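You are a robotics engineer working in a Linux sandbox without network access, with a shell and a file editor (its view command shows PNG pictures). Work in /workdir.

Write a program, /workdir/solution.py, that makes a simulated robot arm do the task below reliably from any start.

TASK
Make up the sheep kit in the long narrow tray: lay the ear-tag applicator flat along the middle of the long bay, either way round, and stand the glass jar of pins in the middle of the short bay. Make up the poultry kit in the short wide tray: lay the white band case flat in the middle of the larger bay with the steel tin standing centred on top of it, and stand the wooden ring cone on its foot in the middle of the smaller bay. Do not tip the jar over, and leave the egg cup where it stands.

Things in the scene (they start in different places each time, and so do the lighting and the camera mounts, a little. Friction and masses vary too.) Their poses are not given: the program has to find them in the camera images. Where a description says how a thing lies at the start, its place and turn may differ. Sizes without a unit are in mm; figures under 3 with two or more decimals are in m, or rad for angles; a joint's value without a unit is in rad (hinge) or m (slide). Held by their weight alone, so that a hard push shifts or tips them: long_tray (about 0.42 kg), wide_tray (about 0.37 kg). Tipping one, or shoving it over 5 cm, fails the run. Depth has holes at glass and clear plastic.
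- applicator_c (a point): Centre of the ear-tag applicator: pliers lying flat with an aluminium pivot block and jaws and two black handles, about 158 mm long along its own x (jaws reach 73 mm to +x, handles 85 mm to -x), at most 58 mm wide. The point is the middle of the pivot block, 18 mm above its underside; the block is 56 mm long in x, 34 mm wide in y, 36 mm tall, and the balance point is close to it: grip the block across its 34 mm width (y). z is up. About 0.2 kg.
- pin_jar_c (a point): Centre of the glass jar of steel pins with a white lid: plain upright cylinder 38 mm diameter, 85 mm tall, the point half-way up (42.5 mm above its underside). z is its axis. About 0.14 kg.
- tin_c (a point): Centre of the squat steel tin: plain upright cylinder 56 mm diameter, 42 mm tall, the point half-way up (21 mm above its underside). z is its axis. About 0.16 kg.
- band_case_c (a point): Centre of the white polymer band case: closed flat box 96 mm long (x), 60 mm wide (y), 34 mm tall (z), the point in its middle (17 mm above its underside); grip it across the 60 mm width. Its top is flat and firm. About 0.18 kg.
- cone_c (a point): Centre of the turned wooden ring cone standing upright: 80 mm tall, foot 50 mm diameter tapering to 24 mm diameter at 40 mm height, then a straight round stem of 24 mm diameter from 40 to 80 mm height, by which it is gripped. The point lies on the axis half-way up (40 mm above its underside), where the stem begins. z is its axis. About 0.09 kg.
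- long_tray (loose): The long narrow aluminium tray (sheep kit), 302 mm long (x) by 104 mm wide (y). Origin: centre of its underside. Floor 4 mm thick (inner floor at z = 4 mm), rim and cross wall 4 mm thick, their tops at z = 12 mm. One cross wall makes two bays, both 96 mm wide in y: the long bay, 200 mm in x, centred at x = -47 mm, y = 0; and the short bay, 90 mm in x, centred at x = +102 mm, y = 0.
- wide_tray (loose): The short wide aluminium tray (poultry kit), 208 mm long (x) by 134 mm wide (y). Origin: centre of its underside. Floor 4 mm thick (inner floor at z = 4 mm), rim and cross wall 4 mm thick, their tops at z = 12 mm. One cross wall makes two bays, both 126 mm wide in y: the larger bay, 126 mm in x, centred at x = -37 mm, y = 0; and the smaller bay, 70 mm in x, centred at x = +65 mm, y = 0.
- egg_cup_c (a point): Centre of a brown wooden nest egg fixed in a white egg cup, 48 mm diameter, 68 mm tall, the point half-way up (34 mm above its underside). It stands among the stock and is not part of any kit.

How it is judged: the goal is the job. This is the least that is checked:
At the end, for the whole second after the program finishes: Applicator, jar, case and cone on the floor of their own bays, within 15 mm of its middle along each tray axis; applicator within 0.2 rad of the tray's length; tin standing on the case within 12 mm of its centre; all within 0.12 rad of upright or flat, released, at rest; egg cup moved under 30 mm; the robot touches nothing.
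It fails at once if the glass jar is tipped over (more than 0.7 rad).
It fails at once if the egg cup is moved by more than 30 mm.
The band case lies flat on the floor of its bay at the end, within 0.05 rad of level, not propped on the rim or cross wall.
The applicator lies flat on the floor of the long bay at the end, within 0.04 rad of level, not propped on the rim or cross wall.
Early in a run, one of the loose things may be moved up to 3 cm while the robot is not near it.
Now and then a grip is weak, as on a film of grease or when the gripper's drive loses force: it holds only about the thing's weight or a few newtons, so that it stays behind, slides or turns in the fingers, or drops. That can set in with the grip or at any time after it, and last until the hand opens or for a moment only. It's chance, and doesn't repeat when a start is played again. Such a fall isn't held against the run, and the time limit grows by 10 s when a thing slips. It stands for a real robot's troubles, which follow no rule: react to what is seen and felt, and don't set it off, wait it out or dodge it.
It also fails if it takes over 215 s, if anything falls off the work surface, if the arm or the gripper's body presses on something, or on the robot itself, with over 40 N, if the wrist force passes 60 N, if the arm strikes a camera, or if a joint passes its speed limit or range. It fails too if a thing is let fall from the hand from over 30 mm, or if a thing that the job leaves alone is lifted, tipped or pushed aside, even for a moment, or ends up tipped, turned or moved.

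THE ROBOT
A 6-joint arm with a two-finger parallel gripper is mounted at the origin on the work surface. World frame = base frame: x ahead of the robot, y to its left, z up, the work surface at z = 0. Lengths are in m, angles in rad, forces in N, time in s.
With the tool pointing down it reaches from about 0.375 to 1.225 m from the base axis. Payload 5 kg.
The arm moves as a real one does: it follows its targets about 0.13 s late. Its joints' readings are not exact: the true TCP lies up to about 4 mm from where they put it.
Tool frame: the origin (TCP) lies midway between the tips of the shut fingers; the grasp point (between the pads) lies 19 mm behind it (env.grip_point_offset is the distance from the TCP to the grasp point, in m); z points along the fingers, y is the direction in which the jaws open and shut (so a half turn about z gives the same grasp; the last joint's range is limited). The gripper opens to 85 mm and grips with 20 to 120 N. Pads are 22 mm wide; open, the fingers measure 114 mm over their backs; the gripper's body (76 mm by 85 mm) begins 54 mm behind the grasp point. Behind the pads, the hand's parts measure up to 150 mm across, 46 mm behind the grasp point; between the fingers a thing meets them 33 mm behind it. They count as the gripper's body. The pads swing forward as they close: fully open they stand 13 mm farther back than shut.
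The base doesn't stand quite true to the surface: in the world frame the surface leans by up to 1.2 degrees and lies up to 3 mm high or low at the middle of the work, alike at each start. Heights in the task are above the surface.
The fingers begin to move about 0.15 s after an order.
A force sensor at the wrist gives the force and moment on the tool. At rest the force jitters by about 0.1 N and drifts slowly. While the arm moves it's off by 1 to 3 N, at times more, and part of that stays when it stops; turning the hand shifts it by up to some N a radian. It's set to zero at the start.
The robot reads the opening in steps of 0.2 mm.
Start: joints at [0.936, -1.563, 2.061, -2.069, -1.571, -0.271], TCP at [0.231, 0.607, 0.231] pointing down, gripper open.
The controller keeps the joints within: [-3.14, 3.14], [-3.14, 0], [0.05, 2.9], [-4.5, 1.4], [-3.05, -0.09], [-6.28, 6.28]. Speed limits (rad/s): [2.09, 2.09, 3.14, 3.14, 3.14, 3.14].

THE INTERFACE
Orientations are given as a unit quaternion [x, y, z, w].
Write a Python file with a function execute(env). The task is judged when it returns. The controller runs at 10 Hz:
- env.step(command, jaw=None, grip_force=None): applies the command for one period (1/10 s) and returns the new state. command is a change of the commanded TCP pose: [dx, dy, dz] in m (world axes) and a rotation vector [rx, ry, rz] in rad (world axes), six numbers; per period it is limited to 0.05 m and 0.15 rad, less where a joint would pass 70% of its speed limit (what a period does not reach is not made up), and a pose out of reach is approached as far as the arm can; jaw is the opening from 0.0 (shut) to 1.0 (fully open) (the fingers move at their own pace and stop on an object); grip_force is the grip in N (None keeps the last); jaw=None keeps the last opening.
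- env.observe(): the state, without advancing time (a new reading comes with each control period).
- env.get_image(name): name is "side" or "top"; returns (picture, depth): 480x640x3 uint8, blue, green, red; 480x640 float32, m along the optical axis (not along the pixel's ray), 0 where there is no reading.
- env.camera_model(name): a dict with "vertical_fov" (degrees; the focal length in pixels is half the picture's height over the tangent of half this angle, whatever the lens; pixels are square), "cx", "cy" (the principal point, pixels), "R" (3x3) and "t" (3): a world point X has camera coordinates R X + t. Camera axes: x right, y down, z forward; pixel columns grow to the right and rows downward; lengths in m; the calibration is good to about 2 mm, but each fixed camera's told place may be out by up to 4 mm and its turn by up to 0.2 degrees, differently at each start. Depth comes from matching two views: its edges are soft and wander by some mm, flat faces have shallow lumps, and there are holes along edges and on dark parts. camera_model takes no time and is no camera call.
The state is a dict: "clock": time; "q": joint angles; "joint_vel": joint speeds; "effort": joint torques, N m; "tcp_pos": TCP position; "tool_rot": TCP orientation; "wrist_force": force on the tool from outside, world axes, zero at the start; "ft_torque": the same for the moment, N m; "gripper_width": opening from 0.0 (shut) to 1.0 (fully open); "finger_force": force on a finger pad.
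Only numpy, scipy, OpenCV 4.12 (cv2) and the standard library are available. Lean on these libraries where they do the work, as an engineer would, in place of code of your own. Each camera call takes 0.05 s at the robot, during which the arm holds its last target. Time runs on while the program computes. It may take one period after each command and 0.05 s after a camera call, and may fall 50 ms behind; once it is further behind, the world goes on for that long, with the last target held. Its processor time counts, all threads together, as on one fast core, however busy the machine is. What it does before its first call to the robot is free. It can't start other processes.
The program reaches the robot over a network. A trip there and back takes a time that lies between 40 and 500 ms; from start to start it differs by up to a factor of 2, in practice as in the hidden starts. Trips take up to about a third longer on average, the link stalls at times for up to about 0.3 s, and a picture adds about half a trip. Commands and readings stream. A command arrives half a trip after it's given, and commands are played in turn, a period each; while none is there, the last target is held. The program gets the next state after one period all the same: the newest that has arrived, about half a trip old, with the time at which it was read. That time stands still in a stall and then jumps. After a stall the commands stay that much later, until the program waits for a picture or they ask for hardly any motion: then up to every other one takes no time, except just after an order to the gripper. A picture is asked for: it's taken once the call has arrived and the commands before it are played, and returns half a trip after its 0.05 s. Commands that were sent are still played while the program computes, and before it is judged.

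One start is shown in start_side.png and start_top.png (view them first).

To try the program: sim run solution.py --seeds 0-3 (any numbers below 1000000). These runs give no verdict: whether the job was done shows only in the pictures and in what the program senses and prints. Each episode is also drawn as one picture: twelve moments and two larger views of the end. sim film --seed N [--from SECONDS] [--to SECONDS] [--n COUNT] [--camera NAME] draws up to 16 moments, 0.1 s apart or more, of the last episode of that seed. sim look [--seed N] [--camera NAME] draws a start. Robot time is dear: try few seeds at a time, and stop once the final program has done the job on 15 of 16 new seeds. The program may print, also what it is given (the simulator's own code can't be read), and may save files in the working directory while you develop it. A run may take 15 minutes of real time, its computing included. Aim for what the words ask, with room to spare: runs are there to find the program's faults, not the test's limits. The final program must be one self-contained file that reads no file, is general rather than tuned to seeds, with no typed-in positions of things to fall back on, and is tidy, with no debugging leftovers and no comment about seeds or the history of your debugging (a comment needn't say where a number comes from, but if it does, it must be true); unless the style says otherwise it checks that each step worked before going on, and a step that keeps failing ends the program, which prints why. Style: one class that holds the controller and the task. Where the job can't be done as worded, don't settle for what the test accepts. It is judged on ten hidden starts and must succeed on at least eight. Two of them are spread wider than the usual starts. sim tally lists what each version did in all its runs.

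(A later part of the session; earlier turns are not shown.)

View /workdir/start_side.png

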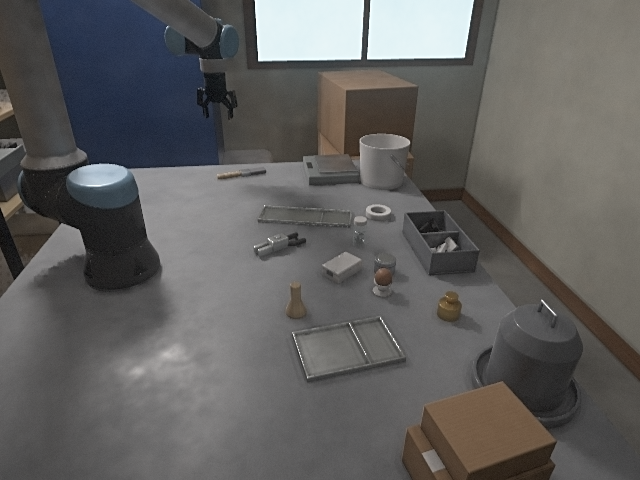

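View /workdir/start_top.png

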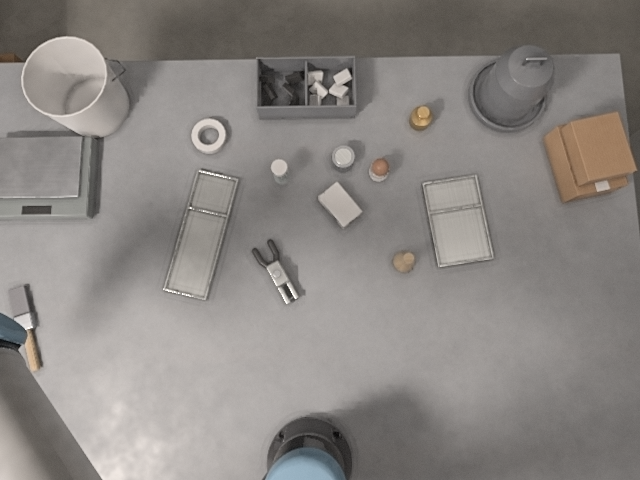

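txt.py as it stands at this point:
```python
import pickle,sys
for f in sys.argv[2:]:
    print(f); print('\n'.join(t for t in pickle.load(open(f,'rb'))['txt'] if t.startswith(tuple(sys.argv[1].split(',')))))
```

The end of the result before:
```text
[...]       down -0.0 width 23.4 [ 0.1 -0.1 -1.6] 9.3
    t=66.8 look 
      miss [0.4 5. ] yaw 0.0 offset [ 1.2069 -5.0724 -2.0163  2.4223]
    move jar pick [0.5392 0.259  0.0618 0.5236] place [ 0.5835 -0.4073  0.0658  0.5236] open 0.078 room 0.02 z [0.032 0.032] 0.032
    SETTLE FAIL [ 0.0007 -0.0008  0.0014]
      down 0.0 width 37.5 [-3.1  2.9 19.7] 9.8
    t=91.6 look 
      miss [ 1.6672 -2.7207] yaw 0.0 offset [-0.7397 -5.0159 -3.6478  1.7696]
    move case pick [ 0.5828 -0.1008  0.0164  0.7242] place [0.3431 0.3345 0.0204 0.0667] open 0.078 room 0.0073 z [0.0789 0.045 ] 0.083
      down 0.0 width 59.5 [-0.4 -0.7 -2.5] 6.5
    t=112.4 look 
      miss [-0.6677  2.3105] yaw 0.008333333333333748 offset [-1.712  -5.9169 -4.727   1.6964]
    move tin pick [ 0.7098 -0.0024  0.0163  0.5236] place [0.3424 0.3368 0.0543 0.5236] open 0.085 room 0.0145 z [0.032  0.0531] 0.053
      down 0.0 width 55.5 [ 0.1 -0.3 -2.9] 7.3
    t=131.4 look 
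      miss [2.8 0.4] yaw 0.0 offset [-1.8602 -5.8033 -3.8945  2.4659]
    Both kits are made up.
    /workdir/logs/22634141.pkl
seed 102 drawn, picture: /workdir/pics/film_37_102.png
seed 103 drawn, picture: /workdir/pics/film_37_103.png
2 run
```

```bash
cd /workdir && cat tr.py; python3 tr.py logs/22635121.pkl 17 22.5; python3 tr.py logs/22634141.pkl 16 21
```

View /workdir/pics/film_37_103.png

```text
import pickle,sys,glob,os,numpy as np
np.set_printoptions(precision=2,suppress=True,linewidth=200,threshold=100000)
f=sys.argv[1] if sys.argv[1]!='-' else max(glob.glob('logs/*'),key=os.path.getmtime)
L=pickle.load(open(f,'rb')); T=np.array(L['trace']); ph=dict(L['ph'])
a,b=float(sys.argv[2]),float(sys.argv[3])
for i,r in enumerate(T):
    if a<=r[0]<=b: print('%6.2f cmd %6.1f %6.1f %6.1f %5.2f | act %6.1f %6.1f %6.1f | F %5.1f %5.1f %5.1f | w %4.1f ff %4.1f | %5.2f %5.2f %s'%(r[0],*r[1:4]*1e3,r[4],*r[5:8]*1e3,*r[8:11],r[11]*1e3,r[12],r[13],r[14],ph.get(i,'')))
 17.06 cmd  594.2  200.2   54.7 -0.74 | act  594.2  200.2   56.0 | F   0.2   0.2   0.0 | w 74.0 ff  0.0 | -0.01  0.05 descend
 17.16 cmd  594.2  200.2   52.0 -0.74 | act  594.2  200.2   56.0 | F   0.1   0.2  -0.0 | w 74.0 ff  0.0 | -0.02  0.04 
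 17.26 cmd  594.2  200.2   48.0 -0.74 | act  594.2  200.2   56.0 | F   0.3   0.2  -0.0 | w 74.0 ff  0.0 | -0.01  0.02 
 17.32 cmd  594.2  200.2   44.0 -0.74 | act  594.3  200.2   55.7 | F   0.4   0.1   0.2 | w 74.0 ff  0.0 | -0.00  0.03 
 17.45 cmd  594.2  200.2   40.0 -0.74 | act  594.3  200.2   54.2 | F   0.3   0.5  -0.1 | w 74.0 ff  0.0 | -0.02  0.03 
 17.55 cmd  594.2  200.2   36.0 -0.74 | act  594.3  200.2   51.6 | F  -0.3   0.5   0.0 | w 74.0 ff  0.0 | -0.01  0.02 
 17.66 cmd  594.2  200.2   32.0 -0.74 | act  594.3  200.2   47.6 | F   0.4   0.2   0.3 | w 74.0 ff  0.0 | -0.02  0.03 
 17.75 cmd  594.2  200.2   28.0 -0.74 | act  594.2  200.2   44.0 | F   0.2   0.1   0.0 | w 74.0 ff  0.0 | -0.01  0.02 
 17.87 cmd  594.2  200.2   24.0 -0.74 | act  594.2  200.2   39.3 | F   0.1   0.8  -0.2 | w 74.0 ff  0.0 | -0.01  0.03 
 17.96 cmd  594.2  200.2   20.0 -0.74 | act  594.2  200.2   35.7 | F   0.0   0.1  -0.1 | w 74.0 ff  0.0 | -0.00  0.04 
 18.06 cmd  594.2  200.2   16.1 -0.74 | act  594.2  200.2   31.7 | F  -0.4  -0.5   0.0 | w 74.0 ff  0.0 |  0.00  0.04 
 18.16 cmd  594.2  200.2   13.4 -0.74 | act  594.2  200.2   27.7 | F   0.3   0.8  -0.0 | w 74.0 ff  0.0 | -0.02  0.03 
 18.25 cmd  594.2  200.2   12.2 -0.74 | act  594.2  200.2   24.0 | F   0.1   0.7   0.2 | w 74.0 ff  0.0 | -0.03  0.04 
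 18.36 cmd  594.2  200.2   12.2 -0.74 | act  594.2  200.2   19.7 | F  -0.3  -0.3   0.7 | w 74.0 ff  0.0 | -0.01  0.03 
 18.47 cmd  594.2  200.2   12.2 -0.74 | act  594.2  200.2   15.9 | F   1.1  -0.6   0.3 | w 74.0 ff  0.0 | -0.00  0.04 
 18.56 cmd  594.2  200.2   12.2 -0.74 | act  594.2  200.2   13.7 | F   0.3  -0.4  -0.4 | w 74.0 ff  0.0 | -0.00  0.03 
 18.66 cmd  594.2  200.2   12.2 -0.74 | act  594.2  200.2   12.5 | F  -0.0   0.3   0.1 | w 74.0 ff  0.0 | -0.02  0.05 
 18.76 cmd  594.2  200.2   12.2 -0.74 | act  594.2  200.2   12.2 | F   0.1   0.4  -0.0 | w 74.0 ff  0.0 |  0.01  0.06 close
 18.86 cmd  594.2  200.2   12.2 -0.74 | act  594.2  200.2   12.2 | F   0.2   0.3   0.0 | w 74.0 ff  0.0 |  0.00  0.03 
 18.95 cmd  594.2  200.2   12.2 -0.74 | act  594.2  200.2   12.2 | F   0.2   0.3   0.0 | w 74.0 ff  0.0 | -0.01  0.03 
 19.05 cmd  594.2  200.2   12.2 -0.74 | act  594.2  200.2   12.2 | F   0.3   0.4   0.1 | w 74.0 ff  0.0 | -0.01  0.04 
 19.16 cmd  594.2  200.2   12.2 -0.74 | act  594.2  200.2   12.2 | F   0.2   0.4  -0.0 | w 64.8 ff  0.0 | -0.03  0.02 
 19.26 cmd  594.2  200.2   12.2 -0.74 | act  594.2  200.2   12.2 | F  -1.2  -3.6  -0.2 | w 50.2 ff  0.5 | -0.75  0.31 
 19.36 cmd  594.2  200.2   12.2 -0.74 | act  594.2  200.2   12.2 | F  -0.1  -0.1   0.3 | w 34.8 ff  0.2 | -0.10  0.12 
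 19.47 cmd  594.2  200.2   12.2 -0.74 | act  594.4  200.2   12.3 | F   0.5   0.6   1.5 | w 33.6 ff 20.5 |  0.02  0.02 
 19.56 cmd  594.2  200.2   12.2 -0.74 | act  594.4  200.2   12.3 | F   0.4   0.2   0.4 | w 33.5 ff 21.5 |  0.00  0.04 
 19.64 cmd  594.2  200.2   12.2 -0.74 | act  594.3  200.2   12.3 | F   0.4   0.5   1.2 | w 33.5 ff 21.7 | -0.03  0.03 
 19.76 cmd  594.2  200.2   14.8 -0.74 | act  594.3  200.2   12.3 | F   0.4   0.5   1.2 | w 33.5 ff 21.7 | -0.02  0.02 lift
 19.86 cmd  594.2  200.2   20.2 -0.74 | act  594.3  200.2   12.3 | F   0.4   0.4   1.3 | w 33.5 ff 21.7 | -0.03  0.02 
 19.95 cmd  594.2  200.2   28.2 -0.74 | act  594.3  200.2   12.3 | F   0.5   0.4   1.3 | w 33.5 ff 21.7 | -0.00  0.03 
 20.05 cmd  594.2  200.2   36.2 -0.74 | act  594.1  200.2   12.8 | F   0.5   0.0  -2.4 | w 33.5 ff 21.0 | -0.00  0.05 
 20.15 cmd  594.2  200.2   44.2 -0.74 | act  594.0  200.2   15.6 | F   0.3  -0.2  -2.5 | w 33.5 ff 20.1 | -0.03  0.02 
 20.26 cmd  594.2  200.2   52.2 -0.74 | act  594.0  200.2   21.5 | F   0.1  -0.3  -1.7 | w 33.5 ff 20.1 | -0.02  0.04 
 20.27 cmd  594.2  200.2   60.2 -0.74 | act  594.0  200.2   22.0 | F   0.2   0.1  -2.0 | w 33.5 ff 20.1 | -0.03  0.03 
 20.44 cmd  594.2  200.2   68.2 -0.74 | act  594.1  200.2   35.4 | F   0.6  -0.0  -1.8 | w 33.1 ff 20.0 | -0.01  0.05 
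 20.56 cmd  594.2  200.2   75.5 -0.74 | act  594.3  200.2   42.3 | F   0.4  -0.2   0.4 | w 30.0 ff  0.0 | -0.02 -0.01 
 20.62 cmd  594.2  200.2   80.5 -0.74 | act  594.2  200.2   44.8 | F  -0.1   0.1  -0.2 | w 30.0 ff  0.0 | -0.01  0.03 
 20.76 cmd  594.2  200.2   90.5 -0.74 | act  594.2  200.2   54.3 | F   0.3   1.3  -1.0 | w 30.0 ff  0.0 | -0.01  0.04 
 20.86 cmd  594.2  200.2  105.5 -0.74 | act  594.3  200.2   62.2 | F  -1.2   0.4  -0.2 | w 30.0 ff  0.0 | -0.01  0.05 
 20.96 cmd  594.2  200.2  120.5 -0.74 | act  594.3  200.2   69.9 | F  -0.4   0.9   0.1 | w 30.0 ff  0.0 | -0.01  0.03 
 21.06 cmd  594.2  200.2  132.0 -0.74 | act  594.3  200.2   76.4 | F   0.0   0.2  -0.8 | w 30.0 ff  0.0 | -0.04  0.04 
 21.17 cmd  594.2  200.2  138.5 -0.74 | act  594.2  200.2   84.6 | F   0.3   0.9  -0.4 | w 30.0 ff  0.0 |  0.01  0.01 
 21.27 cmd  594.2  200.2  140.0 -0.74 | act  594.2  200.2   96.3 | F  -0.3  -0.9  -0.8 | w 30.0 ff  0.0 | -0.01  0.03 
 21.33 cmd  592.5  205.6  140.0 -0.72 | act  594.3  200.2  105.7 | F  -0.4  -0.7  -1.4 | w 30.0 ff  0.0 | -0.01  0.06 
 21.46 cmd  588.9  216.4  140.0 -0.68 | act  594.4  200.2  122.7 | F  -0.2   0.8   0.5 | w 30.0 ff  0.0 |  0.01  0.05 
 21.56 cmd  583.1  232.4  140.0 -0.62 | act  594.5  200.3  132.6 | F   0.7   0.9   1.2 | w 30.0 ff  0.0 | -0.01  0.04 
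 21.67 cmd  574.9  253.5  140.0 -0.54 | act  594.4  200.4  138.1 | F   0.6   0.1   0.3 | w 30.0 ff  0.0 | -0.07  0.02 
 21.76 cmd  564.0  279.7  140.0 -0.44 | act  593.6  202.7  139.6 | F   0.2  -0.5  -0.6 | w 30.0 ff  0.0 | -0.11  0.01 
 21.86 cmd  552.0  305.5  140.0 -0.34 | act  591.3  209.6  139.9 | F  -0.2  -1.0  -0.5 | w 30.0 ff  0.0 | -0.14  0.02 
 21.92 cmd  538.8  330.7  140.0 -0.24 | act  589.1  216.1  140.0 | F   0.9  -1.2   0.1 | w 30.0 ff  0.0 | -0.11  0.00 
 22.06 cmd  524.4  355.4  140.5 -0.14 | act  580.7  239.0  140.0 | F   2.5   1.1  -0.5 | w 30.0 ff  0.0 | -0.13 -0.02 
 22.15 cmd  508.9  379.4  142.5 -0.04 | act  572.7  259.4  140.0 | F   0.4  -1.0   1.0 | w 30.0 ff  0.0 | -0.06 -0.02 
 22.26 cmd  492.3  402.8  146.1  0.06 | act  561.1  286.5  140.0 | F   0.4   0.5  -0.8 | w 30.0 ff  0.0 | -0.00  0.00 
 22.35 cmd  474.6  425.4  151.4  0.16 | act  549.9  309.7  140.0 | F   0.3  -0.7  -1.3 | w 30.0 ff  0.0 | -0.01  0.02 
 22.45 cmd  455.9  447.3  158.4  0.26 | act  536.5  334.8  140.2 | F  -2.2  -1.1  -1.0 | w 30.0 ff  0.0 |  0.01  0.01 
 16.01 cmd  544.7   65.1   32.0 -0.13 | act  544.8   65.1   49.5 | F  -0.1  -1.0  -0.8 | w 74.0 ff  0.0 | -0.04  0.06 
 16.12 cmd  544.7   65.1   28.0 -0.13 | act  544.8   65.1   45.3 | F  -1.3  -0.3  -0.5 | w 74.0 ff  0.0 | -0.03  0.07 
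 16.23 cmd  544.7   65.1   24.0 -0.13 | act  544.8   65.1   41.0 | F  -1.1  -0.4  -0.4 | w 74.0 ff  0.0 | -0.03  0.06 
 16.34 cmd  544.7   65.1   20.0 -0.13 | act  544.8   65.1   36.3 | F  -0.5  -0.4  -0.5 | w 74.0 ff  0.0 | -0.03  0.07 
 16.43 cmd  544.7   65.1   16.1 -0.13 | act  544.7   65.1   32.7 | F  -0.8  -0.8   0.5 | w 74.0 ff  0.0 | -0.04  0.07 
 16.53 cmd  544.7   65.1   13.4 -0.13 | act  544.8   65.1   28.7 | F  -0.3  -0.8   0.2 | w 74.0 ff  0.0 | -0.04  0.06 
 16.62 cmd  544.7   65.1   12.2 -0.13 | act  544.7   65.1   25.4 | F  -0.5  -0.2  -0.5 | w 74.0 ff  0.0 | -0.04  0.08 
 16.74 cmd  544.7   65.1   12.2 -0.13 | act  544.8   65.1   20.6 | F  -0.4   0.2  -0.3 | w 74.0 ff  0.0 | -0.04  0.06 
 16.85 cmd  544.7   65.1   12.2 -0.13 | act  544.7   65.1   16.7 | F  -1.3  -0.4  -0.0 | w 74.0 ff  0.0 | -0.02  0.08 
 16.95 cmd  544.7   65.1   12.2 -0.13 | act  544.7   65.1   14.0 | F  -1.2  -0.4  -0.6 | w 74.0 ff  0.0 | -0.04  0.07 
 17.02 cmd  544.7   65.1   12.2 -0.13 | act  544.7   65.1   12.9 | F  -0.9  -0.4  -0.4 | w 74.0 ff  0.0 | -0.04  0.05 
 17.12 cmd  544.7   65.1   12.2 -0.13 | act  544.7   65.1   12.3 | F  -0.8  -0.4  -0.4 | w 74.0 ff  0.0 | -0.03  0.06 
 17.21 cmd  544.7   65.1   12.2 -0.13 | act  544.7   65.1   12.2 | F  -0.6  -0.6  -0.2 | w 74.0 ff  0.0 | -0.03  0.06 close
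 17.29 cmd  544.7   65.1   12.2 -0.13 | act  544.7   65.1   12.2 | F  -0.6  -0.5  -0.2 | w 74.0 ff  0.0 | -0.02  0.07 
 17.45 cmd  544.7   65.1   12.2 -0.13 | act  544.7   65.1   12.2 | F  -0.6  -0.6  -0.3 | w 74.0 ff  0.0 | -0.03  0.06 
 17.50 cmd  544.7   65.1   12.2 -0.13 | act  544.7   65.1   12.2 | F  -0.6  -0.6  -0.2 | w 74.0 ff  0.0 | -0.04  0.06 
 17.63 cmd  544.7   65.1   12.2 -0.13 | act  544.7   65.1   12.2 | F  -0.5  -0.6  -0.3 | w 70.5 ff  0.0 | -0.04  0.05 
 17.75 cmd  544.7   65.1   12.2 -0.13 | act  544.7   65.1   12.2 | F  -0.6  -0.6  -0.2 | w 53.8 ff  0.0 | -0.03  0.07 
 17.82 cmd  544.7   65.1   12.2 -0.13 | act  544.8   65.1   12.2 | F  -0.6  -0.5  -0.2 | w 42.4 ff  0.0 | -0.03  0.06 
 17.94 cmd  544.7   65.1   12.2 -0.13 | act  544.9   65.1   12.3 | F  -0.1  -0.1   2.5 | w 33.5 ff 20.5 |  0.01 -0.10 
 18.05 cmd  544.7   65.1   12.2 -0.13 | act  544.9   65.1   12.3 | F  -0.3  -0.1   2.3 | w 33.5 ff 20.4 |  0.04 -0.00 
 18.10 cmd  544.7   65.1   12.2 -0.13 | act  544.9   65.1   12.3 | F  -0.3  -0.2   2.3 | w 33.5 ff 20.4 |  0.04 -0.01 
 18.15 cmd  544.7   65.1   14.8 -0.13 | act  544.9   65.1   12.3 | F  -0.3  -0.1   2.2 | w 33.5 ff 20.4 |  0.03 -0.01 lift
 18.15 cmd  544.7   65.1   20.2 -0.13 | act  544.9   65.1   12.3 | F  -0.3  -0.1   2.2 | w 33.5 ff 20.4 |  0.03 -0.01 
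 18.43 cmd  544.7   65.1   28.2 -0.13 | act  544.9   65.1   12.3 | F  -0.3  -0.1   2.3 | w 33.5 ff 20.4 |  0.02  0.00 
 18.55 cmd  544.7   65.1   36.2 -0.13 | act  544.9   65.1   12.3 | F  -0.1  -0.1   2.2 | w 33.5 ff 20.4 |  0.01 -0.03 
 18.64 cmd  544.7   65.1   44.2 -0.13 | act  544.6   65.1   12.8 | F  -0.8  -0.5  -2.2 | w 33.5 ff 20.0 | -0.00  0.07 
 18.73 cmd  544.7   65.1   52.2 -0.13 | act  544.5   65.1   15.2 | F  -1.2  -0.2  -1.9 | w 33.5 ff 20.0 | -0.02  0.07 
 18.84 cmd  544.7   65.1   60.2 -0.13 | act  544.5   65.1   20.9 | F  -0.6  -1.1  -1.9 | w 33.5 ff 20.0 | -0.03  0.05 
 18.92 cmd  544.7   65.1   68.2 -0.13 | act  544.6   65.1   26.3 | F  -0.7  -0.2  -1.8 | w 33.5 ff 20.0 | -0.01  0.08 
 19.01 cmd  544.7   65.1   76.2 -0.13 | act  544.6   65.1   33.4 | F  -0.9   0.1  -2.6 | w 33.1 ff 20.0 | -0.02  0.04 
 19.14 cmd  544.7   65.1   83.8 -0.13 | act  544.8   65.1   44.1 | F   0.1  -1.1  -0.3 | w 30.0 ff  0.0 | -0.01  0.05 
 19.25 cmd  544.7   65.1   88.8 -0.13 | act  544.8   65.1   52.8 | F  -0.7   0.2   0.1 | w 30.0 ff  0.0 | -0.03  0.06 
 19.34 cmd  544.7   65.1   98.8 -0.13 | act  544.8   65.1   60.1 | F   0.2   0.8  -0.5 | w 30.0 ff  0.0 | -0.01  0.07 
 19.44 cmd  544.7   65.1  113.8 -0.13 | act  544.8   65.1   68.1 | F  -1.4  -1.0  -0.0 | w 30.0 ff  0.0 | -0.04  0.08 
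 19.55 cmd  544.7   65.1  127.5 -0.13 | act  544.8   65.1   76.7 | F  -1.4  -0.9   1.0 | w 30.0 ff  0.0 | -0.03  0.07 
 19.64 cmd  544.7   65.1  136.3 -0.13 | act  544.9   65.1   83.1 | F  -0.9  -0.3  -0.2 | w 30.0 ff  0.0 | -0.02  0.04 
 19.69 cmd  544.7   65.1  140.0 -0.13 | act  544.8   65.1   86.2 | F  -0.9  -0.1  -0.7 | w 30.0 ff  0.0 | -0.02  0.06 
 19.82 cmd  544.8   74.2  140.0 -0.11 | act  544.7   65.1   98.2 | F  -0.6  -0.6  -0.9 | w 30.0 ff  0.0 |  0.00  0.08 
 19.94 cmd  544.3   92.5  140.0 -0.07 | act  544.8   65.1  113.7 | F  -0.3  -0.7  -1.1 | w 30.0 ff  0.0 | -0.03  0.06 
 20.03 cmd  542.3  119.8  140.0 -0.01 | act  545.0   65.1  125.2 | F  -1.0  -0.3  -0.0 | w 30.0 ff  0.0 | -0.03  0.06 
 20.13 cmd  538.2  156.1  140.0  0.07 | act  545.0   65.1  134.2 | F  -0.5  -0.8  -0.5 | w 30.0 ff  0.0 | -0.04  0.07 
 20.24 cmd  531.2  201.1  140.0  0.17 | act  545.0   67.6  138.7 | F  -0.5  -1.5  -0.5 | w 30.0 ff  0.0 | -0.15  0.06 
 20.35 cmd  520.6  245.4  141.4  0.26 | act  544.9   78.5  139.8 | F   0.4  -1.0  -1.2 | w 30.0 ff  0.0 | -0.18  0.05 
 20.44 cmd  506.6  288.6  144.8  0.36 | act  544.2   95.6  140.0 | F   1.8  -1.9   0.9 | w 30.0 ff  0.0 | -0.17  0.05 
 20.54 cmd  489.4  330.3  150.1  0.45 | act  542.2  122.9  140.0 | F   0.0  -3.0  -0.6 | w 30.0 ff  0.0 | -0.18 -0.00 
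 20.62 cmd  469.0  370.4  157.4  0.54 | act  539.1  152.5  140.0 | F   0.7  -0.4   0.0 | w 30.0 ff  0.0 | -0.18 -0.02 
 20.74 cmd  445.8  408.7  166.5  0.64 | act  531.3  201.5  140.4 | F   0.3  -0.3  -1.1 | w 30.0 ff  0.0 | -0.04 -0.02 
 20.83 cmd  419.8  445.0  176.2  0.72 | act  521.8  241.6  141.9 | F  -0.2  -0.8  -0.0 | w 30.0 ff  0.0 | -0.01 -0.02 
 20.94 cmd  391.1  479.4  185.8  0.81 | act  506.8  288.3  145.4 | F   1.6  -2.3  -1.3 | w 30.0 ff  0.0 | -0.01 -0.02
```

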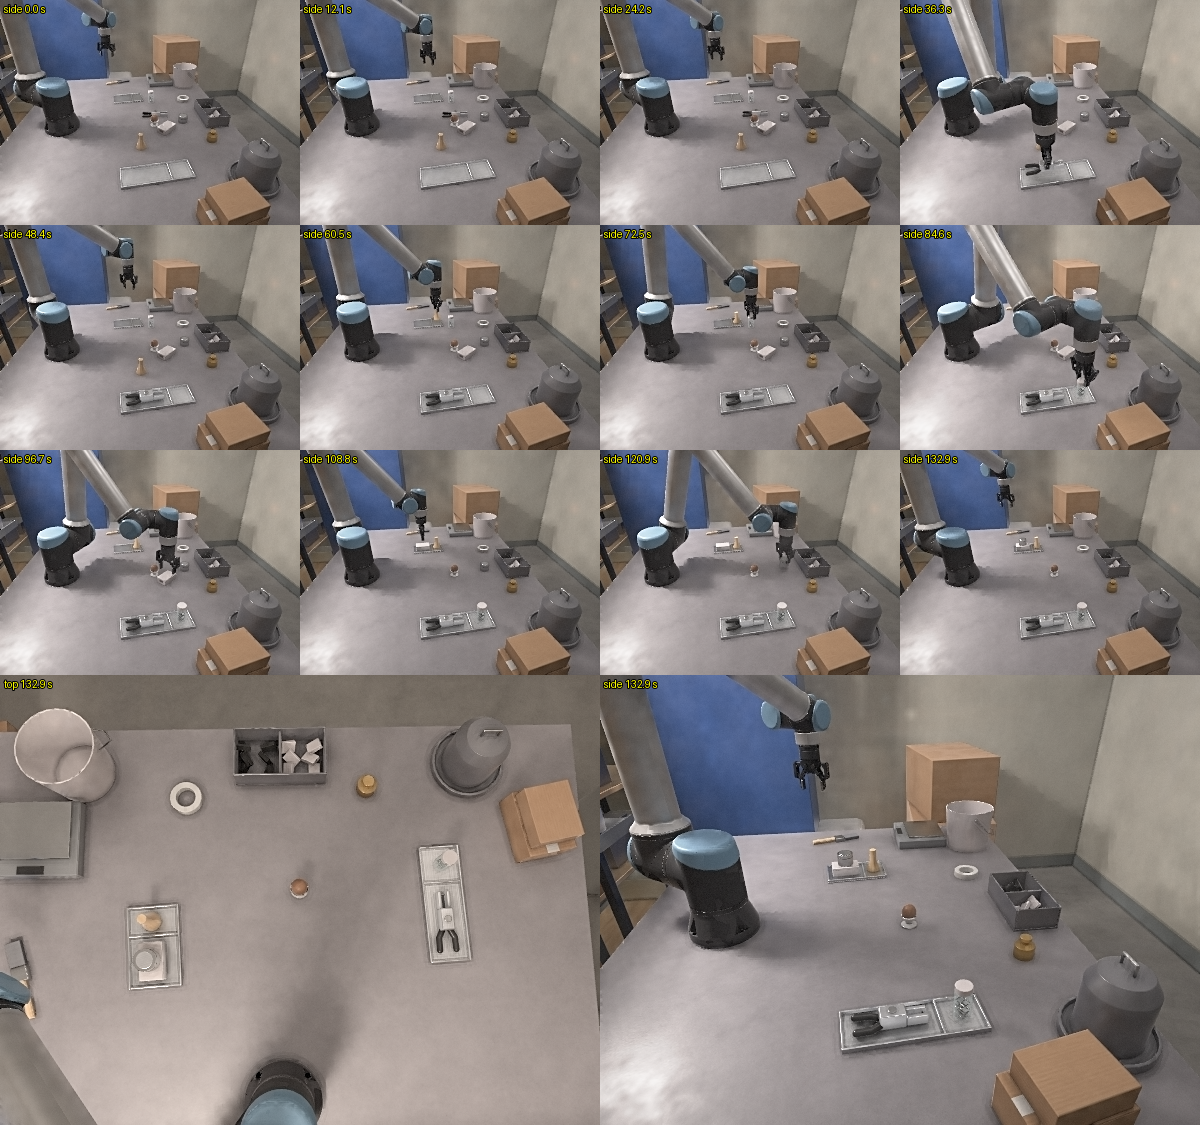

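```bash
cd /workdir && python3 tr.py logs/22634141.pkl 29.5 44 | awk 'NR%2==0 || NF>22'; python3 txt.py "  ease" logs/22634141.pkl
```

```text
 29.60 cmd  547.5   75.7   12.2 -0.13 | act  547.5   75.7   12.2 | F  -0.8  -0.3  -0.1 | w 74.0 ff  0.0 | -0.00  0.08 
 29.68 cmd  547.5   75.7   12.2 -0.13 | act  547.5   75.7   12.2 | F  -0.9  -0.2  -0.1 | w 74.0 ff  0.0 |  0.00  0.05 
 29.81 cmd  547.5   75.7   12.2 -0.13 | act  547.5   75.7   12.2 | F  -0.9  -0.2  -0.0 | w 74.0 ff  0.0 | -0.02  0.07 
 29.91 cmd  547.5   75.7   12.2 -0.13 | act  547.5   75.7   12.2 | F  -0.8  -0.2  -0.2 | w 69.4 ff  0.0 | -0.02  0.06 
 30.00 cmd  547.5   75.7   12.2 -0.13 | act  547.5   75.7   12.2 | F  -0.9  -0.2  -0.2 | w 56.3 ff  0.0 | -0.01  0.07 
 30.08 cmd  547.5   75.7   12.2 -0.13 | act  547.5   75.7   12.2 | F  -0.4  -0.6   0.0 | w 43.7 ff  0.0 | -0.06 -0.01 
 30.20 cmd  547.5   75.7   12.2 -0.13 | act  547.7   75.7   12.3 | F  -0.5   0.0   1.6 | w 33.5 ff 20.4 | -0.01 -0.02 
 30.31 cmd  547.5   75.7   12.2 -0.13 | act  547.7   75.7   12.3 | F  -0.6  -0.0   2.2 | w 33.5 ff 20.5 |  0.03  0.02 
 30.41 cmd  547.5   75.7   12.2 -0.13 | act  547.7   75.7   12.3 | F  -0.6   0.0   2.0 | w 33.5 ff 20.5 |  0.02 -0.00 
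 30.51 cmd  547.5   75.7   14.8 -0.13 | act  547.7   75.7   12.3 | F  -0.6  -0.1   2.1 | w 33.5 ff 20.5 |  0.03  0.01 lift
 30.61 cmd  547.5   75.7   20.2 -0.13 | act  547.7   75.7   12.3 | F  -0.5  -0.0   2.1 | w 33.5 ff 20.5 |  0.03 -0.00 
 30.68 cmd  547.5   75.7   28.2 -0.13 | act  547.7   75.7   12.3 | F  -0.6   0.0   2.1 | w 33.5 ff 20.5 |  0.03  0.01 
 30.78 cmd  547.5   75.7   36.2 -0.13 | act  547.6   75.7   12.4 | F  -0.7  -0.2  -2.3 | w 33.5 ff 20.0 | -0.02  0.06 
 30.90 cmd  547.5   75.7   44.2 -0.13 | act  547.3   75.7   14.4 | F   0.4  -0.7  -3.0 | w 33.5 ff 20.0 | -0.01  0.06 
 31.00 cmd  547.5   75.7   52.2 -0.13 | act  547.3   75.7   18.8 | F  -0.8  -0.4  -2.8 | w 33.5 ff 20.0 | -0.04  0.06 
 31.09 cmd  547.5   75.7   60.2 -0.13 | act  547.3   75.7   25.0 | F  -1.6  -0.2  -1.5 | w 33.5 ff 20.0 | -0.03  0.05 
 31.15 cmd  547.5   75.7   68.2 -0.13 | act  547.4   75.7   29.5 | F  -1.5  -0.2  -1.7 | w 33.5 ff 20.0 | -0.02  0.06 
 31.30 cmd  547.5   75.7   75.5 -0.13 | act  547.4   75.7   41.4 | F   1.3   0.1  -2.1 | w 33.5 ff 20.0 | -0.02  0.05 
 31.38 cmd  547.5   75.7   80.2 -0.13 | act  547.4   75.7   48.0 | F  -0.4   0.8  -2.9 | w 33.5 ff 20.0 | -0.04  0.04 
 31.51 cmd  547.5   75.7   82.2 -0.13 | act  547.4   75.7   58.0 | F  -0.7   0.5  -1.8 | w 33.5 ff 20.0 | -0.02  0.07 
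 31.60 cmd  547.5   75.7   82.2 -0.13 | act  547.4   75.7   65.3 | F  -0.8  -0.4  -2.7 | w 33.5 ff 20.0 | -0.03  0.05 
 31.71 cmd  547.5   75.7   82.2 -0.13 | act  547.5   75.7   73.1 | F   0.0  -0.5  -1.1 | w 33.5 ff 20.0 | -0.03  0.05 
 31.78 cmd  547.5   75.7   82.2 -0.13 | act  547.5   75.7   77.2 | F   0.3  -0.8  -0.9 | w 33.5 ff 20.0 | -0.02  0.06 
 31.91 cmd  547.5   75.7   82.2 -0.13 | act  547.5   75.7   81.0 | F  -0.9  -0.2  -2.1 | w 33.5 ff 20.0 | -0.03  0.05 
 31.99 cmd  547.5   75.7   82.2 -0.13 | act  547.4   75.7   81.8 | F  -0.4  -0.2  -2.2 | w 33.5 ff 20.0 | -0.02  0.06 
 32.10 cmd  548.1   72.2   84.7 -0.13 | act  547.4   75.7   82.0 | F  -0.5  -0.5  -2.3 | w 33.5 ff 20.0 | -0.01  0.05 carry
 32.17 cmd  549.5   64.4   87.3 -0.13 | act  547.4   75.7   82.0 | F  -0.5  -0.3  -2.3 | w 33.5 ff 20.0 | -0.03  0.04 
 32.30 cmd  551.7   52.3   89.9 -0.12 | act  547.4   75.7   82.0 | F  -0.5  -0.4  -2.3 | w 33.5 ff 20.0 | -0.02  0.06 
 32.39 cmd  554.6   35.9   92.6 -0.12 | act  547.3   75.4   82.2 | F  -0.8  -0.1  -3.2 | w 33.5 ff 20.0 |  0.05  0.09 
 32.47 cmd  558.3   15.1   95.2 -0.11 | act  547.6   73.9   83.3 | F  -0.5   0.8  -2.2 | w 33.5 ff 20.0 |  0.09  0.09 
 32.60 cmd  562.2   -6.6   95.3 -0.11 | act  549.1   66.1   86.3 | F  -1.6   0.1  -1.9 | w 33.5 ff 20.0 |  0.09  0.08 
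 32.68 cmd  566.0  -28.2   95.3 -0.10 | act  550.6   57.5   88.5 | F  -1.0  -0.3  -2.9 | w 33.5 ff 20.0 |  0.10  0.08 
 32.78 cmd  569.9  -49.9   95.3 -0.09 | act  553.3   43.2   91.1 | F   0.4   1.7  -2.1 | w 33.5 ff 20.0 |  0.11  0.09 
 32.87 cmd  573.8  -71.5   95.3 -0.08 | act  556.1   28.1   93.2 | F  -1.4   0.5  -3.1 | w 33.5 ff 20.0 |  0.05  0.07 
 33.00 cmd  577.6  -93.2   95.3 -0.08 | act  561.1    0.6   94.9 | F   0.6  -0.3  -1.3 | w 33.5 ff 20.0 | -0.01  0.05 
 33.08 cmd  581.5 -114.7   94.4 -0.07 | act  564.3  -17.3   95.1 | F  -0.8  -1.2  -0.1 | w 33.5 ff 20.0 | -0.03  0.05 
 33.20 cmd  585.2 -135.5   91.8 -0.06 | act  568.8  -42.5   95.2 | F  -1.5   0.3  -1.2 | w 33.5 ff 20.0 | -0.01  0.07 
 33.30 cmd  588.9 -156.3   89.2 -0.06 | act  572.6  -64.1   95.2 | F  -0.9   0.1  -2.9 | w 33.5 ff 20.0 | -0.01  0.03 
 33.39 cmd  592.6 -177.0   86.6 -0.05 | act  576.2  -84.0   95.1 | F  -1.4  -0.8  -1.8 | w 33.5 ff 20.0 | -0.02  0.06 
 33.50 cmd  596.3 -197.8   84.0 -0.04 | act  580.4 -107.2   94.4 | F  -0.7   1.0  -2.7 | w 33.5 ff 20.0 | -0.03  0.04 
 33.61 cmd  600.0 -218.8   82.2 -0.04 | act  584.4 -130.0   92.3 | F  -1.0   0.4  -1.4 | w 33.5 ff 20.0 | -0.01  0.05 
 33.68 cmd  603.9 -240.4   82.2 -0.03 | act  587.2 -145.6   90.4 | F  -0.9  -1.3  -3.1 | w 33.5 ff 20.0 | -0.03  0.08 
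 33.78 cmd  604.4 -261.0   82.2 -0.02 | act  590.9 -166.4   87.8 | F  -1.3  -2.5  -1.9 | w 33.5 ff 20.0 | -0.01  0.04 
 33.90 cmd  600.6 -279.7   82.2 -0.02 | act  595.2 -190.7   84.9 | F  -0.3  -0.1  -1.1 | w 33.5 ff 20.0 | -0.00  0.05 
 34.00 cmd  592.5 -296.7   82.2 -0.01 | act  598.9 -211.7   82.9 | F  -0.8   0.0  -2.1 | w 33.5 ff 20.0 |  0.01  0.06 
 34.08 cmd  580.0 -311.9   82.2 -0.00 | act  601.9 -229.4   82.3 | F   1.5  -0.0  -2.0 | w 33.5 ff 20.0 | -0.04  0.02 
 34.18 cmd  563.1 -325.4   82.2  0.01 | act  603.6 -250.3   82.2 | F  -0.7   0.4  -2.6 | w 33.5 ff 20.0 | -0.04 -0.04 
 34.27 cmd  545.2 -338.2   82.2  0.01 | act  602.1 -268.3   82.1 | F  -0.1   1.0  -3.0 | w 33.5 ff 20.0 | -0.05 -0.08 
 34.40 cmd  527.4 -351.0   82.2  0.02 | act  594.2 -290.6   82.1 | F   0.1   1.5  -2.3 | w 33.5 ff 20.0 | -0.06 -0.07 
 34.50 cmd  509.5 -363.8   82.2  0.03 | act  583.2 -306.5   82.1 | F  -0.0  -0.5  -2.3 | w 33.5 ff 20.0 | -0.06 -0.08 
 34.59 cmd  491.6 -376.7   82.2  0.03 | act  569.4 -319.6   82.0 | F  -0.3   0.1  -1.9 | w 33.5 ff 20.0 | -0.02 -0.01 
 34.67 cmd  473.7 -389.5   82.2  0.04 | act  555.3 -330.7   82.0 | F   0.4  -0.6  -1.7 | w 33.5 ff 20.0 | -0.03  0.03 
 34.79 cmd  459.4 -399.8   82.2  0.05 | act  534.8 -345.8   82.0 | F  -0.9  -0.0  -0.9 | w 33.5 ff 20.0 | -0.01  0.06 
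 34.90 cmd  448.7 -407.5   82.2  0.05 | act  515.4 -359.7   82.0 | F  -1.1  -0.1   0.1 | w 33.5 ff 20.0 |  0.00  0.05 
 34.99 cmd  441.5 -412.7   82.2  0.05 | act  499.1 -371.5   82.1 | F   0.5  -1.1  -2.2 | w 33.5 ff 20.0 | -0.00  0.05 
 35.11 cmd  437.9 -415.2   82.2  0.05 | act  478.8 -386.1   82.1 | F  -0.4  -0.7  -2.2 | w 33.5 ff 20.0 | -0.06  0.10 
 35.21 cmd  437.8 -415.3   82.2  0.05 | act  463.9 -396.7   82.1 | F  -0.3   0.5  -1.7 | w 33.5 ff 20.0 | -0.07  0.15 
 35.30 cmd  437.8 -415.3   80.2  0.05 | act  453.1 -404.3   82.0 | F  -0.7  -0.8  -1.7 | w 33.5 ff 20.0 | -0.07  0.15 
 35.39 cmd  437.8 -415.3   76.2  0.05 | act  445.3 -409.9   82.0 | F  -0.3  -0.7  -2.1 | w 33.5 ff 20.0 | -0.07  0.15 
 35.51 cmd  437.8 -415.3   70.2  0.05 | act  439.7 -413.8   82.0 | F  -0.7  -0.8  -2.5 | w 33.5 ff 20.0 | -0.08  0.15 
 35.58 cmd  437.8 -415.3   64.2  0.05 | act  438.4 -414.7   81.9 | F  -0.7  -0.2  -2.1 | w 33.5 ff 20.0 | -0.03  0.10 
 35.71 cmd  437.8 -415.3   58.2  0.05 | act  437.9 -415.2   80.1 | F  -0.7  -0.4  -0.7 | w 33.5 ff 20.0 | -0.03  0.05 
 35.80 cmd  437.8 -415.3   52.2  0.05 | act  437.9 -415.2   77.0 | F  -0.8  -0.4  -1.9 | w 33.5 ff 20.0 | -0.01  0.06 
 35.88 cmd  437.8 -415.3   46.8  0.05 | act  437.8 -415.2   72.8 | F  -0.4  -0.8  -1.8 | w 33.5 ff 20.0 | -0.02  0.07 
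 36.00 cmd  437.8 -415.3   43.5  0.05 | act  437.8 -415.2   66.0 | F   0.9  -0.9  -3.0 | w 33.5 ff 20.0 |  0.01  0.04 
 36.10 cmd  437.8 -415.3   42.2  0.05 | act  437.8 -415.2   60.0 | F   0.2  -0.1  -1.8 | w 33.5 ff 20.0 | -0.02  0.06 
 37.14 cmd  437.8 -415.3   42.2  0.05 | act  437.8 -415.1   42.0 | F  -0.6  -0.3  -2.4 | w 33.5 ff 20.0 |  0.01  0.06 
 37.22 cmd  437.8 -415.3   42.2  0.05 | act  437.8 -415.1   42.0 | F  -0.6  -0.3  -2.4 | w 33.5 ff 20.0 | -0.01  0.07 
 37.33 cmd  437.8 -415.3   42.2  0.05 | act  437.8 -415.1   42.0 | F  -0.5  -0.3  -2.4 | w 33.5 ff 20.0 |  0.00  0.08 
 37.41 cmd  437.8 -415.3   42.2  0.05 | act  437.8 -415.1   42.0 | F  -0.6  -0.2  -2.4 | w 33.5 ff 20.0 |  0.01  0.05 
 37.55 cmd  437.8 -415.3   42.2  0.05 | act  437.8 -415.1   42.0 | F  -0.6  -0.3  -2.4 | w 33.5 ff 20.0 | -0.02  0.06 ease
 37.62 cmd  437.8 -415.3   42.2  0.05 | act  437.8 -415.1   42.0 | F  -0.4  -0.2  -2.4 | w 33.5 ff 20.0 |  0.01  0.07 
 37.75 cmd  437.8 -415.3   42.2  0.05 | act  437.8 -415.1   42.0 | F  -0.5  -0.3  -2.4 | w 33.5 ff 20.0 | -0.01  0.07 
 37.82 cmd  437.8 -415.3   42.2  0.05 | act  437.8 -415.1   42.0 | F  -0.5  -0.3  -2.4 | w 33.5 ff 20.0 | -0.00  0.07 
 37.92 cmd  437.8 -415.3   42.2  0.05 | act  437.8 -415.1   42.0 | F  -0.5  -0.2  -2.4 | w 33.8 ff 11.2 | -0.02  0.08 
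 38.05 cmd  437.8 -415.3   42.2  0.05 | act  437.8 -415.1   42.0 | F  -0.5  -0.3  -2.2 | w 33.8 ff 10.4 |  0.01  0.06 
 38.14 cmd  437.8 -415.3   42.2  0.05 | act  437.8 -415.1   42.0 | F  -0.5  -0.3  -2.4 | w 33.8 ff 10.4 | -0.03  0.07 
 38.25 cmd  437.8 -415.3   42.2  0.05 | act  437.8 -415.1   42.0 | F  -0.5  -0.2  -2.4 | w 33.8 ff 10.4 | -0.01  0.07 
 38.33 cmd  437.8 -415.3   42.2  0.05 | act  437.8 -415.1   42.0 | F  -0.5  -0.3  -2.3 | w 33.8 ff 10.4 |  0.01  0.08 
 38.44 cmd  437.8 -415.3   42.2  0.05 | act  437.8 -415.1   42.0 | F  -0.5  -0.3  -2.3 | w 33.8 ff 10.4 | -0.00  0.06 
 38.55 cmd  437.8 -415.3   42.2  0.05 | act  437.8 -415.1   42.0 | F  -0.5  -0.3  -2.3 | w 33.8 ff 10.4 | -0.01  0.06 
 38.61 cmd  437.8 -415.3   42.2  0.05 | act  437.8 -415.1   42.0 | F  -0.5  -0.3  -2.4 | w 33.8 ff  7.5 | -0.01  0.04 
 38.75 cmd  437.8 -415.3   42.2  0.05 | act  437.8 -415.1   42.0 | F  -0.5  -0.2  -2.4 | w 33.8 ff  6.9 | -0.02  0.06 
 38.83 cmd  437.8 -415.3   42.2  0.05 | act  437.8 -415.1   42.0 | F  -0.5  -0.2  -2.3 | w 33.8 ff  6.9 |  0.00  0.08 
 38.94 cmd  437.8 -415.3   41.3  0.05 | act  437.8 -415.1   42.0 | F  -0.5  -0.3  -2.4 | w 33.8 ff  6.9 |  0.00  0.06 lower
 39.04 cmd  437.8 -415.3   39.7  0.05 | act  437.8 -415.1   42.0 | F  -0.5  -0.2  -2.4 | w 33.8 ff  6.9 |  0.02  0.05 
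 39.15 cmd  437.8 -415.3   37.2  0.05 | act  437.8 -415.1   42.0 | F  -0.5  -0.3  -2.4 | w 33.8 ff  6.9 | -0.01  0.05 
 39.25 cmd  437.8 -415.3   34.7  0.05 | act  437.8 -415.1   41.9 | F  -0.4  -0.2  -2.3 | w 33.8 ff  6.9 | -0.02  0.05 
 39.34 cmd  437.8 -415.3   32.2  0.05 | act  437.8 -415.2   41.3 | F  -0.1   0.2  -2.4 | w 33.8 ff  6.9 |  0.01  0.04 
 39.41 cmd  437.8 -415.3   29.7  0.05 | act  437.8 -415.2   40.5 | F  -0.6   0.2  -1.7 | w 33.8 ff  6.9 |  0.01  0.04 
 39.55 cmd  437.8 -415.3   27.2  0.05 | act  437.8 -415.1   37.8 | F  -1.0  -0.3  -2.2 | w 33.8 ff  6.9 |  0.02  0.05 
 39.63 cmd  437.8 -415.3   24.7  0.05 | act  437.8 -415.1   35.9 | F  -0.9  -0.4  -2.2 | w 33.8 ff  6.9 | -0.02  0.04 
 39.75 cmd  437.8 -415.3   22.2  0.05 | act  437.8 -415.1   33.1 | F  -0.6  -0.6  -2.1 | w 33.8 ff  6.9 | -0.00  0.05 
 39.85 cmd  437.8 -415.3   19.7  0.05 | act  437.8 -415.1   30.6 | F  -0.3  -0.1  -2.0 | w 33.8 ff  6.9 | -0.01  0.04 
 39.94 cmd  437.8 -415.3   17.7  0.05 | act  437.8 -415.1   28.3 | F  -0.6  -0.3  -1.7 | w 33.8 ff  6.9 | -0.01  0.05 
 40.04 cmd  437.8 -415.3   16.5  0.05 | act  437.8 -415.1   25.8 | F  -0.2  -0.1  -2.2 | w 33.8 ff  6.9 | -0.01  0.05 
 40.13 cmd  437.8 -415.3   16.2  0.05 | act  437.8 -415.1   23.5 | F  -0.9  -0.8  -1.6 | w 33.8 ff  6.9 |  0.01  0.05 
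 40.21 cmd  437.8 -415.3   16.2  0.05 | act  437.8 -415.1   21.6 | F  -0.4  -0.5  -1.9 | w 33.8 ff  6.9 | -0.01  0.03 
 40.33 cmd  437.8 -415.3   16.2  0.05 | act  437.8 -415.1   18.8 | F  -0.7  -0.5  -3.0 | w 33.8 ff  6.9 | -0.00  0.06 
 40.44 cmd  437.8 -415.3   16.2  0.05 | act  437.8 -415.2   17.2 | F  -2.2   1.4   9.9 | w 33.8 ff  7.1 |  0.53  0.53 
 40.55 cmd  437.8 -415.3   16.2  0.05 | act  438.0 -415.5   16.7 | F  -0.2  -1.1   0.0 | w 33.8 ff  0.3 | -0.13  0.05 
 40.65 cmd  437.8 -415.3   16.2  0.05 | act  437.9 -415.3   16.3 | F  -0.4  -0.9  -0.1 | w 33.8 ff  0.2 | -0.12  0.07 open
 40.74 cmd  437.8 -415.3   16.2  0.05 | act  437.9 -415.3   16.2 | F  -0.6  -0.9  -0.1 | w 33.8 ff  0.2 | -0.13  0.05 
 40.85 cmd  437.8 -415.3   16.2  0.05 | act  437.9 -415.3   16.2 | F  -0.5  -0.8  -0.0 | w 33.8 ff  0.2 | -0.11  0.06 
 40.93 cmd  437.8 -415.3   16.2  0.05 | act  437.9 -415.3   16.2 | F  -0.5  -0.7  -0.0 | w 33.8 ff  0.2 | -0.10  0.06 
 41.02 cmd  437.8 -415.3   16.2  0.05 | act  437.9 -415.3   16.2 | F  -0.4  -0.9  -0.0 | w 33.8 ff  0.2 | -0.14  0.06 
 41.15 cmd  437.8 -415.3   16.2  0.05 | act  437.8 -415.3   16.2 | F  -0.6  -0.5  -0.3 | w 50.6 ff  0.0 |  0.01  0.07 
 41.23 cmd  437.8 -415.3   16.2  0.05 | act  437.8 -415.3   16.2 | F  -0.6  -0.5  -0.5 | w 51.9 ff  0.0 |  0.02  0.06 
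 41.34 cmd  437.8 -415.3   21.2  0.05 | act  437.8 -415.3   16.2 | F  -0.6  -0.4  -0.6 | w 52.1 ff  0.0 | -0.01  0.06 
 41.45 cmd  437.8 -415.3   31.2  0.05 | act  437.8 -415.3   16.2 | F  -0.5  -0.5  -0.6 | w 52.1 ff  0.0 | -0.00  0.07 
 41.53 cmd  437.8 -415.3   46.2  0.05 | act  437.8 -415.3   16.2 | F  -0.5  -0.5  -0.5 | w 52.1 ff  0.0 | -0.01  0.07 
 41.63 cmd  437.8 -415.3   61.2  0.05 | act  437.8 -415.2   16.3 | F  -0.4  -0.6  -1.4 | w 52.1 ff  0.0 |  0.01  0.08 
 41.73 cmd  437.8 -415.3   76.2  0.05 | act  437.7 -415.2   19.1 | F  -0.4   0.1  -1.5 | w 52.1 ff  0.0 |  0.01  0.04 
 41.84 cmd  437.8 -415.3   91.2  0.05 | act  437.7 -415.1   27.1 | F  -0.4   0.3  -1.7 | w 52.1 ff  0.0 | -0.02  0.05 
 41.94 cmd  437.8 -415.3  106.2  0.05 | act  437.8 -415.2   39.3 | F  -0.1   0.8  -0.5 | w 52.1 ff  0.0 |  0.02  0.06 
 42.04 cmd  437.8 -415.3  121.2  0.05 | act  437.9 -415.4   53.7 | F  -0.1   1.4  -0.8 | w 52.1 ff  0.0 | -0.01  0.05 
 42.13 cmd  437.8 -415.3  132.4  0.05 | act  437.9 -415.4   67.4 | F   1.3   0.7  -1.0 | w 52.1 ff  0.0 |  0.00  0.05 
 42.22 cmd  437.8 -415.3  138.7  0.05 | act  437.9 -415.4   79.9 | F   0.5  -2.2  -0.6 | w 52.1 ff  0.0 | -0.01  0.06 
 42.35 cmd  437.8 -415.3  140.0  0.05 | act  437.9 -415.4   99.8 | F  -0.0  -0.6   0.2 | w 52.1 ff  0.0 |  0.01  0.06 
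 42.45 cmd  444.2 -408.6  140.0  0.06 | act  438.0 -415.5  114.6 | F  -1.0  -0.3   0.7 | w 52.1 ff  0.0 |  0.00  0.06 
 42.55 cmd  456.3 -394.8  140.0  0.08 | act  438.0 -415.5  127.0 | F  -0.0  -0.7  -0.6 | w 52.1 ff  0.0 | -0.01  0.07 
 42.65 cmd  473.7 -373.4  140.0  0.11 | act  438.0 -415.5  135.2 | F  -0.4  -0.4   0.4 | w 52.1 ff  0.0 |  0.00  0.06 
 42.72 cmd  495.8 -344.2  140.0  0.14 | act  438.1 -415.3  138.0 | F  -1.1  -0.1   0.3 | w 52.1 ff  0.0 | -0.08  0.14 
 42.82 cmd  521.9 -306.6  140.0  0.19 | act  440.8 -412.4  139.6 | F  -0.9  -1.0  -0.6 | w 52.1 ff  0.0 | -0.14  0.20 
 42.92 cmd  545.2 -267.3  140.0  0.23 | act  449.7 -402.5  140.0 | F  -2.3  -1.0  -1.5 | w 52.1 ff  0.0 | -0.17  0.21 
 43.04 cmd  565.4 -226.3  140.0  0.28 | act  466.5 -382.7  140.0 | F  -4.2  -2.3   0.4 | w 52.1 ff  0.0 | -0.18  0.19 
 43.14 cmd  582.5 -183.9  140.0  0.32 | act  486.3 -357.5  140.0 | F  -1.1  -0.9  -1.7 | w 52.1 ff  0.0 | -0.17  0.18 
 43.25 cmd  596.4 -140.4  140.0  0.36 | act  512.3 -321.6  140.0 | F  -1.5  -1.4  -1.7 | w 52.1 ff  0.0 | -0.09  0.03 
 43.34 cmd  607.1  -95.9  140.0  0.41 | act  534.1 -287.1  140.0 | F  -0.8  -0.2  -1.1 | w 52.1 ff  0.0 | -0.04 -0.01 
 43.45 cmd  614.5  -50.8  140.0  0.45 | act  557.4 -243.7  140.0 | F   1.7   0.3  -0.5 | w 52.1 ff  0.0 | -0.07 -0.02 
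 43.53 cmd  618.5   -5.2  140.0  0.50 | act  573.0 -208.9  140.0 | F  -1.9   1.5  -1.0 | w 52.1 ff  0.0 | -0.03 -0.01 
 43.63 cmd  619.1   40.5  140.0  0.54 | act  588.8 -166.0  140.0 | F   3.3  -1.1  -0.7 | w 52.1 ff  0.0 | -0.03 -0.01 
 43.73 cmd  616.3   86.1  140.0  0.58 | act  601.4 -122.1  140.0 | F   0.4   0.0   0.9 | w 52.1 ff  0.0 | -0.03 -0.02 
 43.77 cmd  610.1  131.4  140.0  0.62 | act  605.6 -103.5  140.0 | F   2.2  -0.2  -1.4 | w 52.1 ff  0.0 | -0.03 -0.02 
 43.77 cmd  600.6  176.1  140.9  0.67 | act  605.6 -103.5  140.0 | F   2.2  -0.2  -1.4 | w 52.1 ff  0.0 | -0.03 -0.02 
logs/22634141.pkl
  ease 33.74 20.0
  ease 33.86 10.4
  ease 33.89 6.9
  ease 23.09 20.6
  ease 23.33 14.3
  ease 23.42 9.3
  ease 37.16 22.3
  ease 37.39 14.0
  ease 37.46 8.3
  ease 59.4 22.2
  ease 59.53 10.3
  ease 59.54 6.5
  ease 55.22 21.6
  ease 55.39 12.0
  ease 55.43 7.3
```

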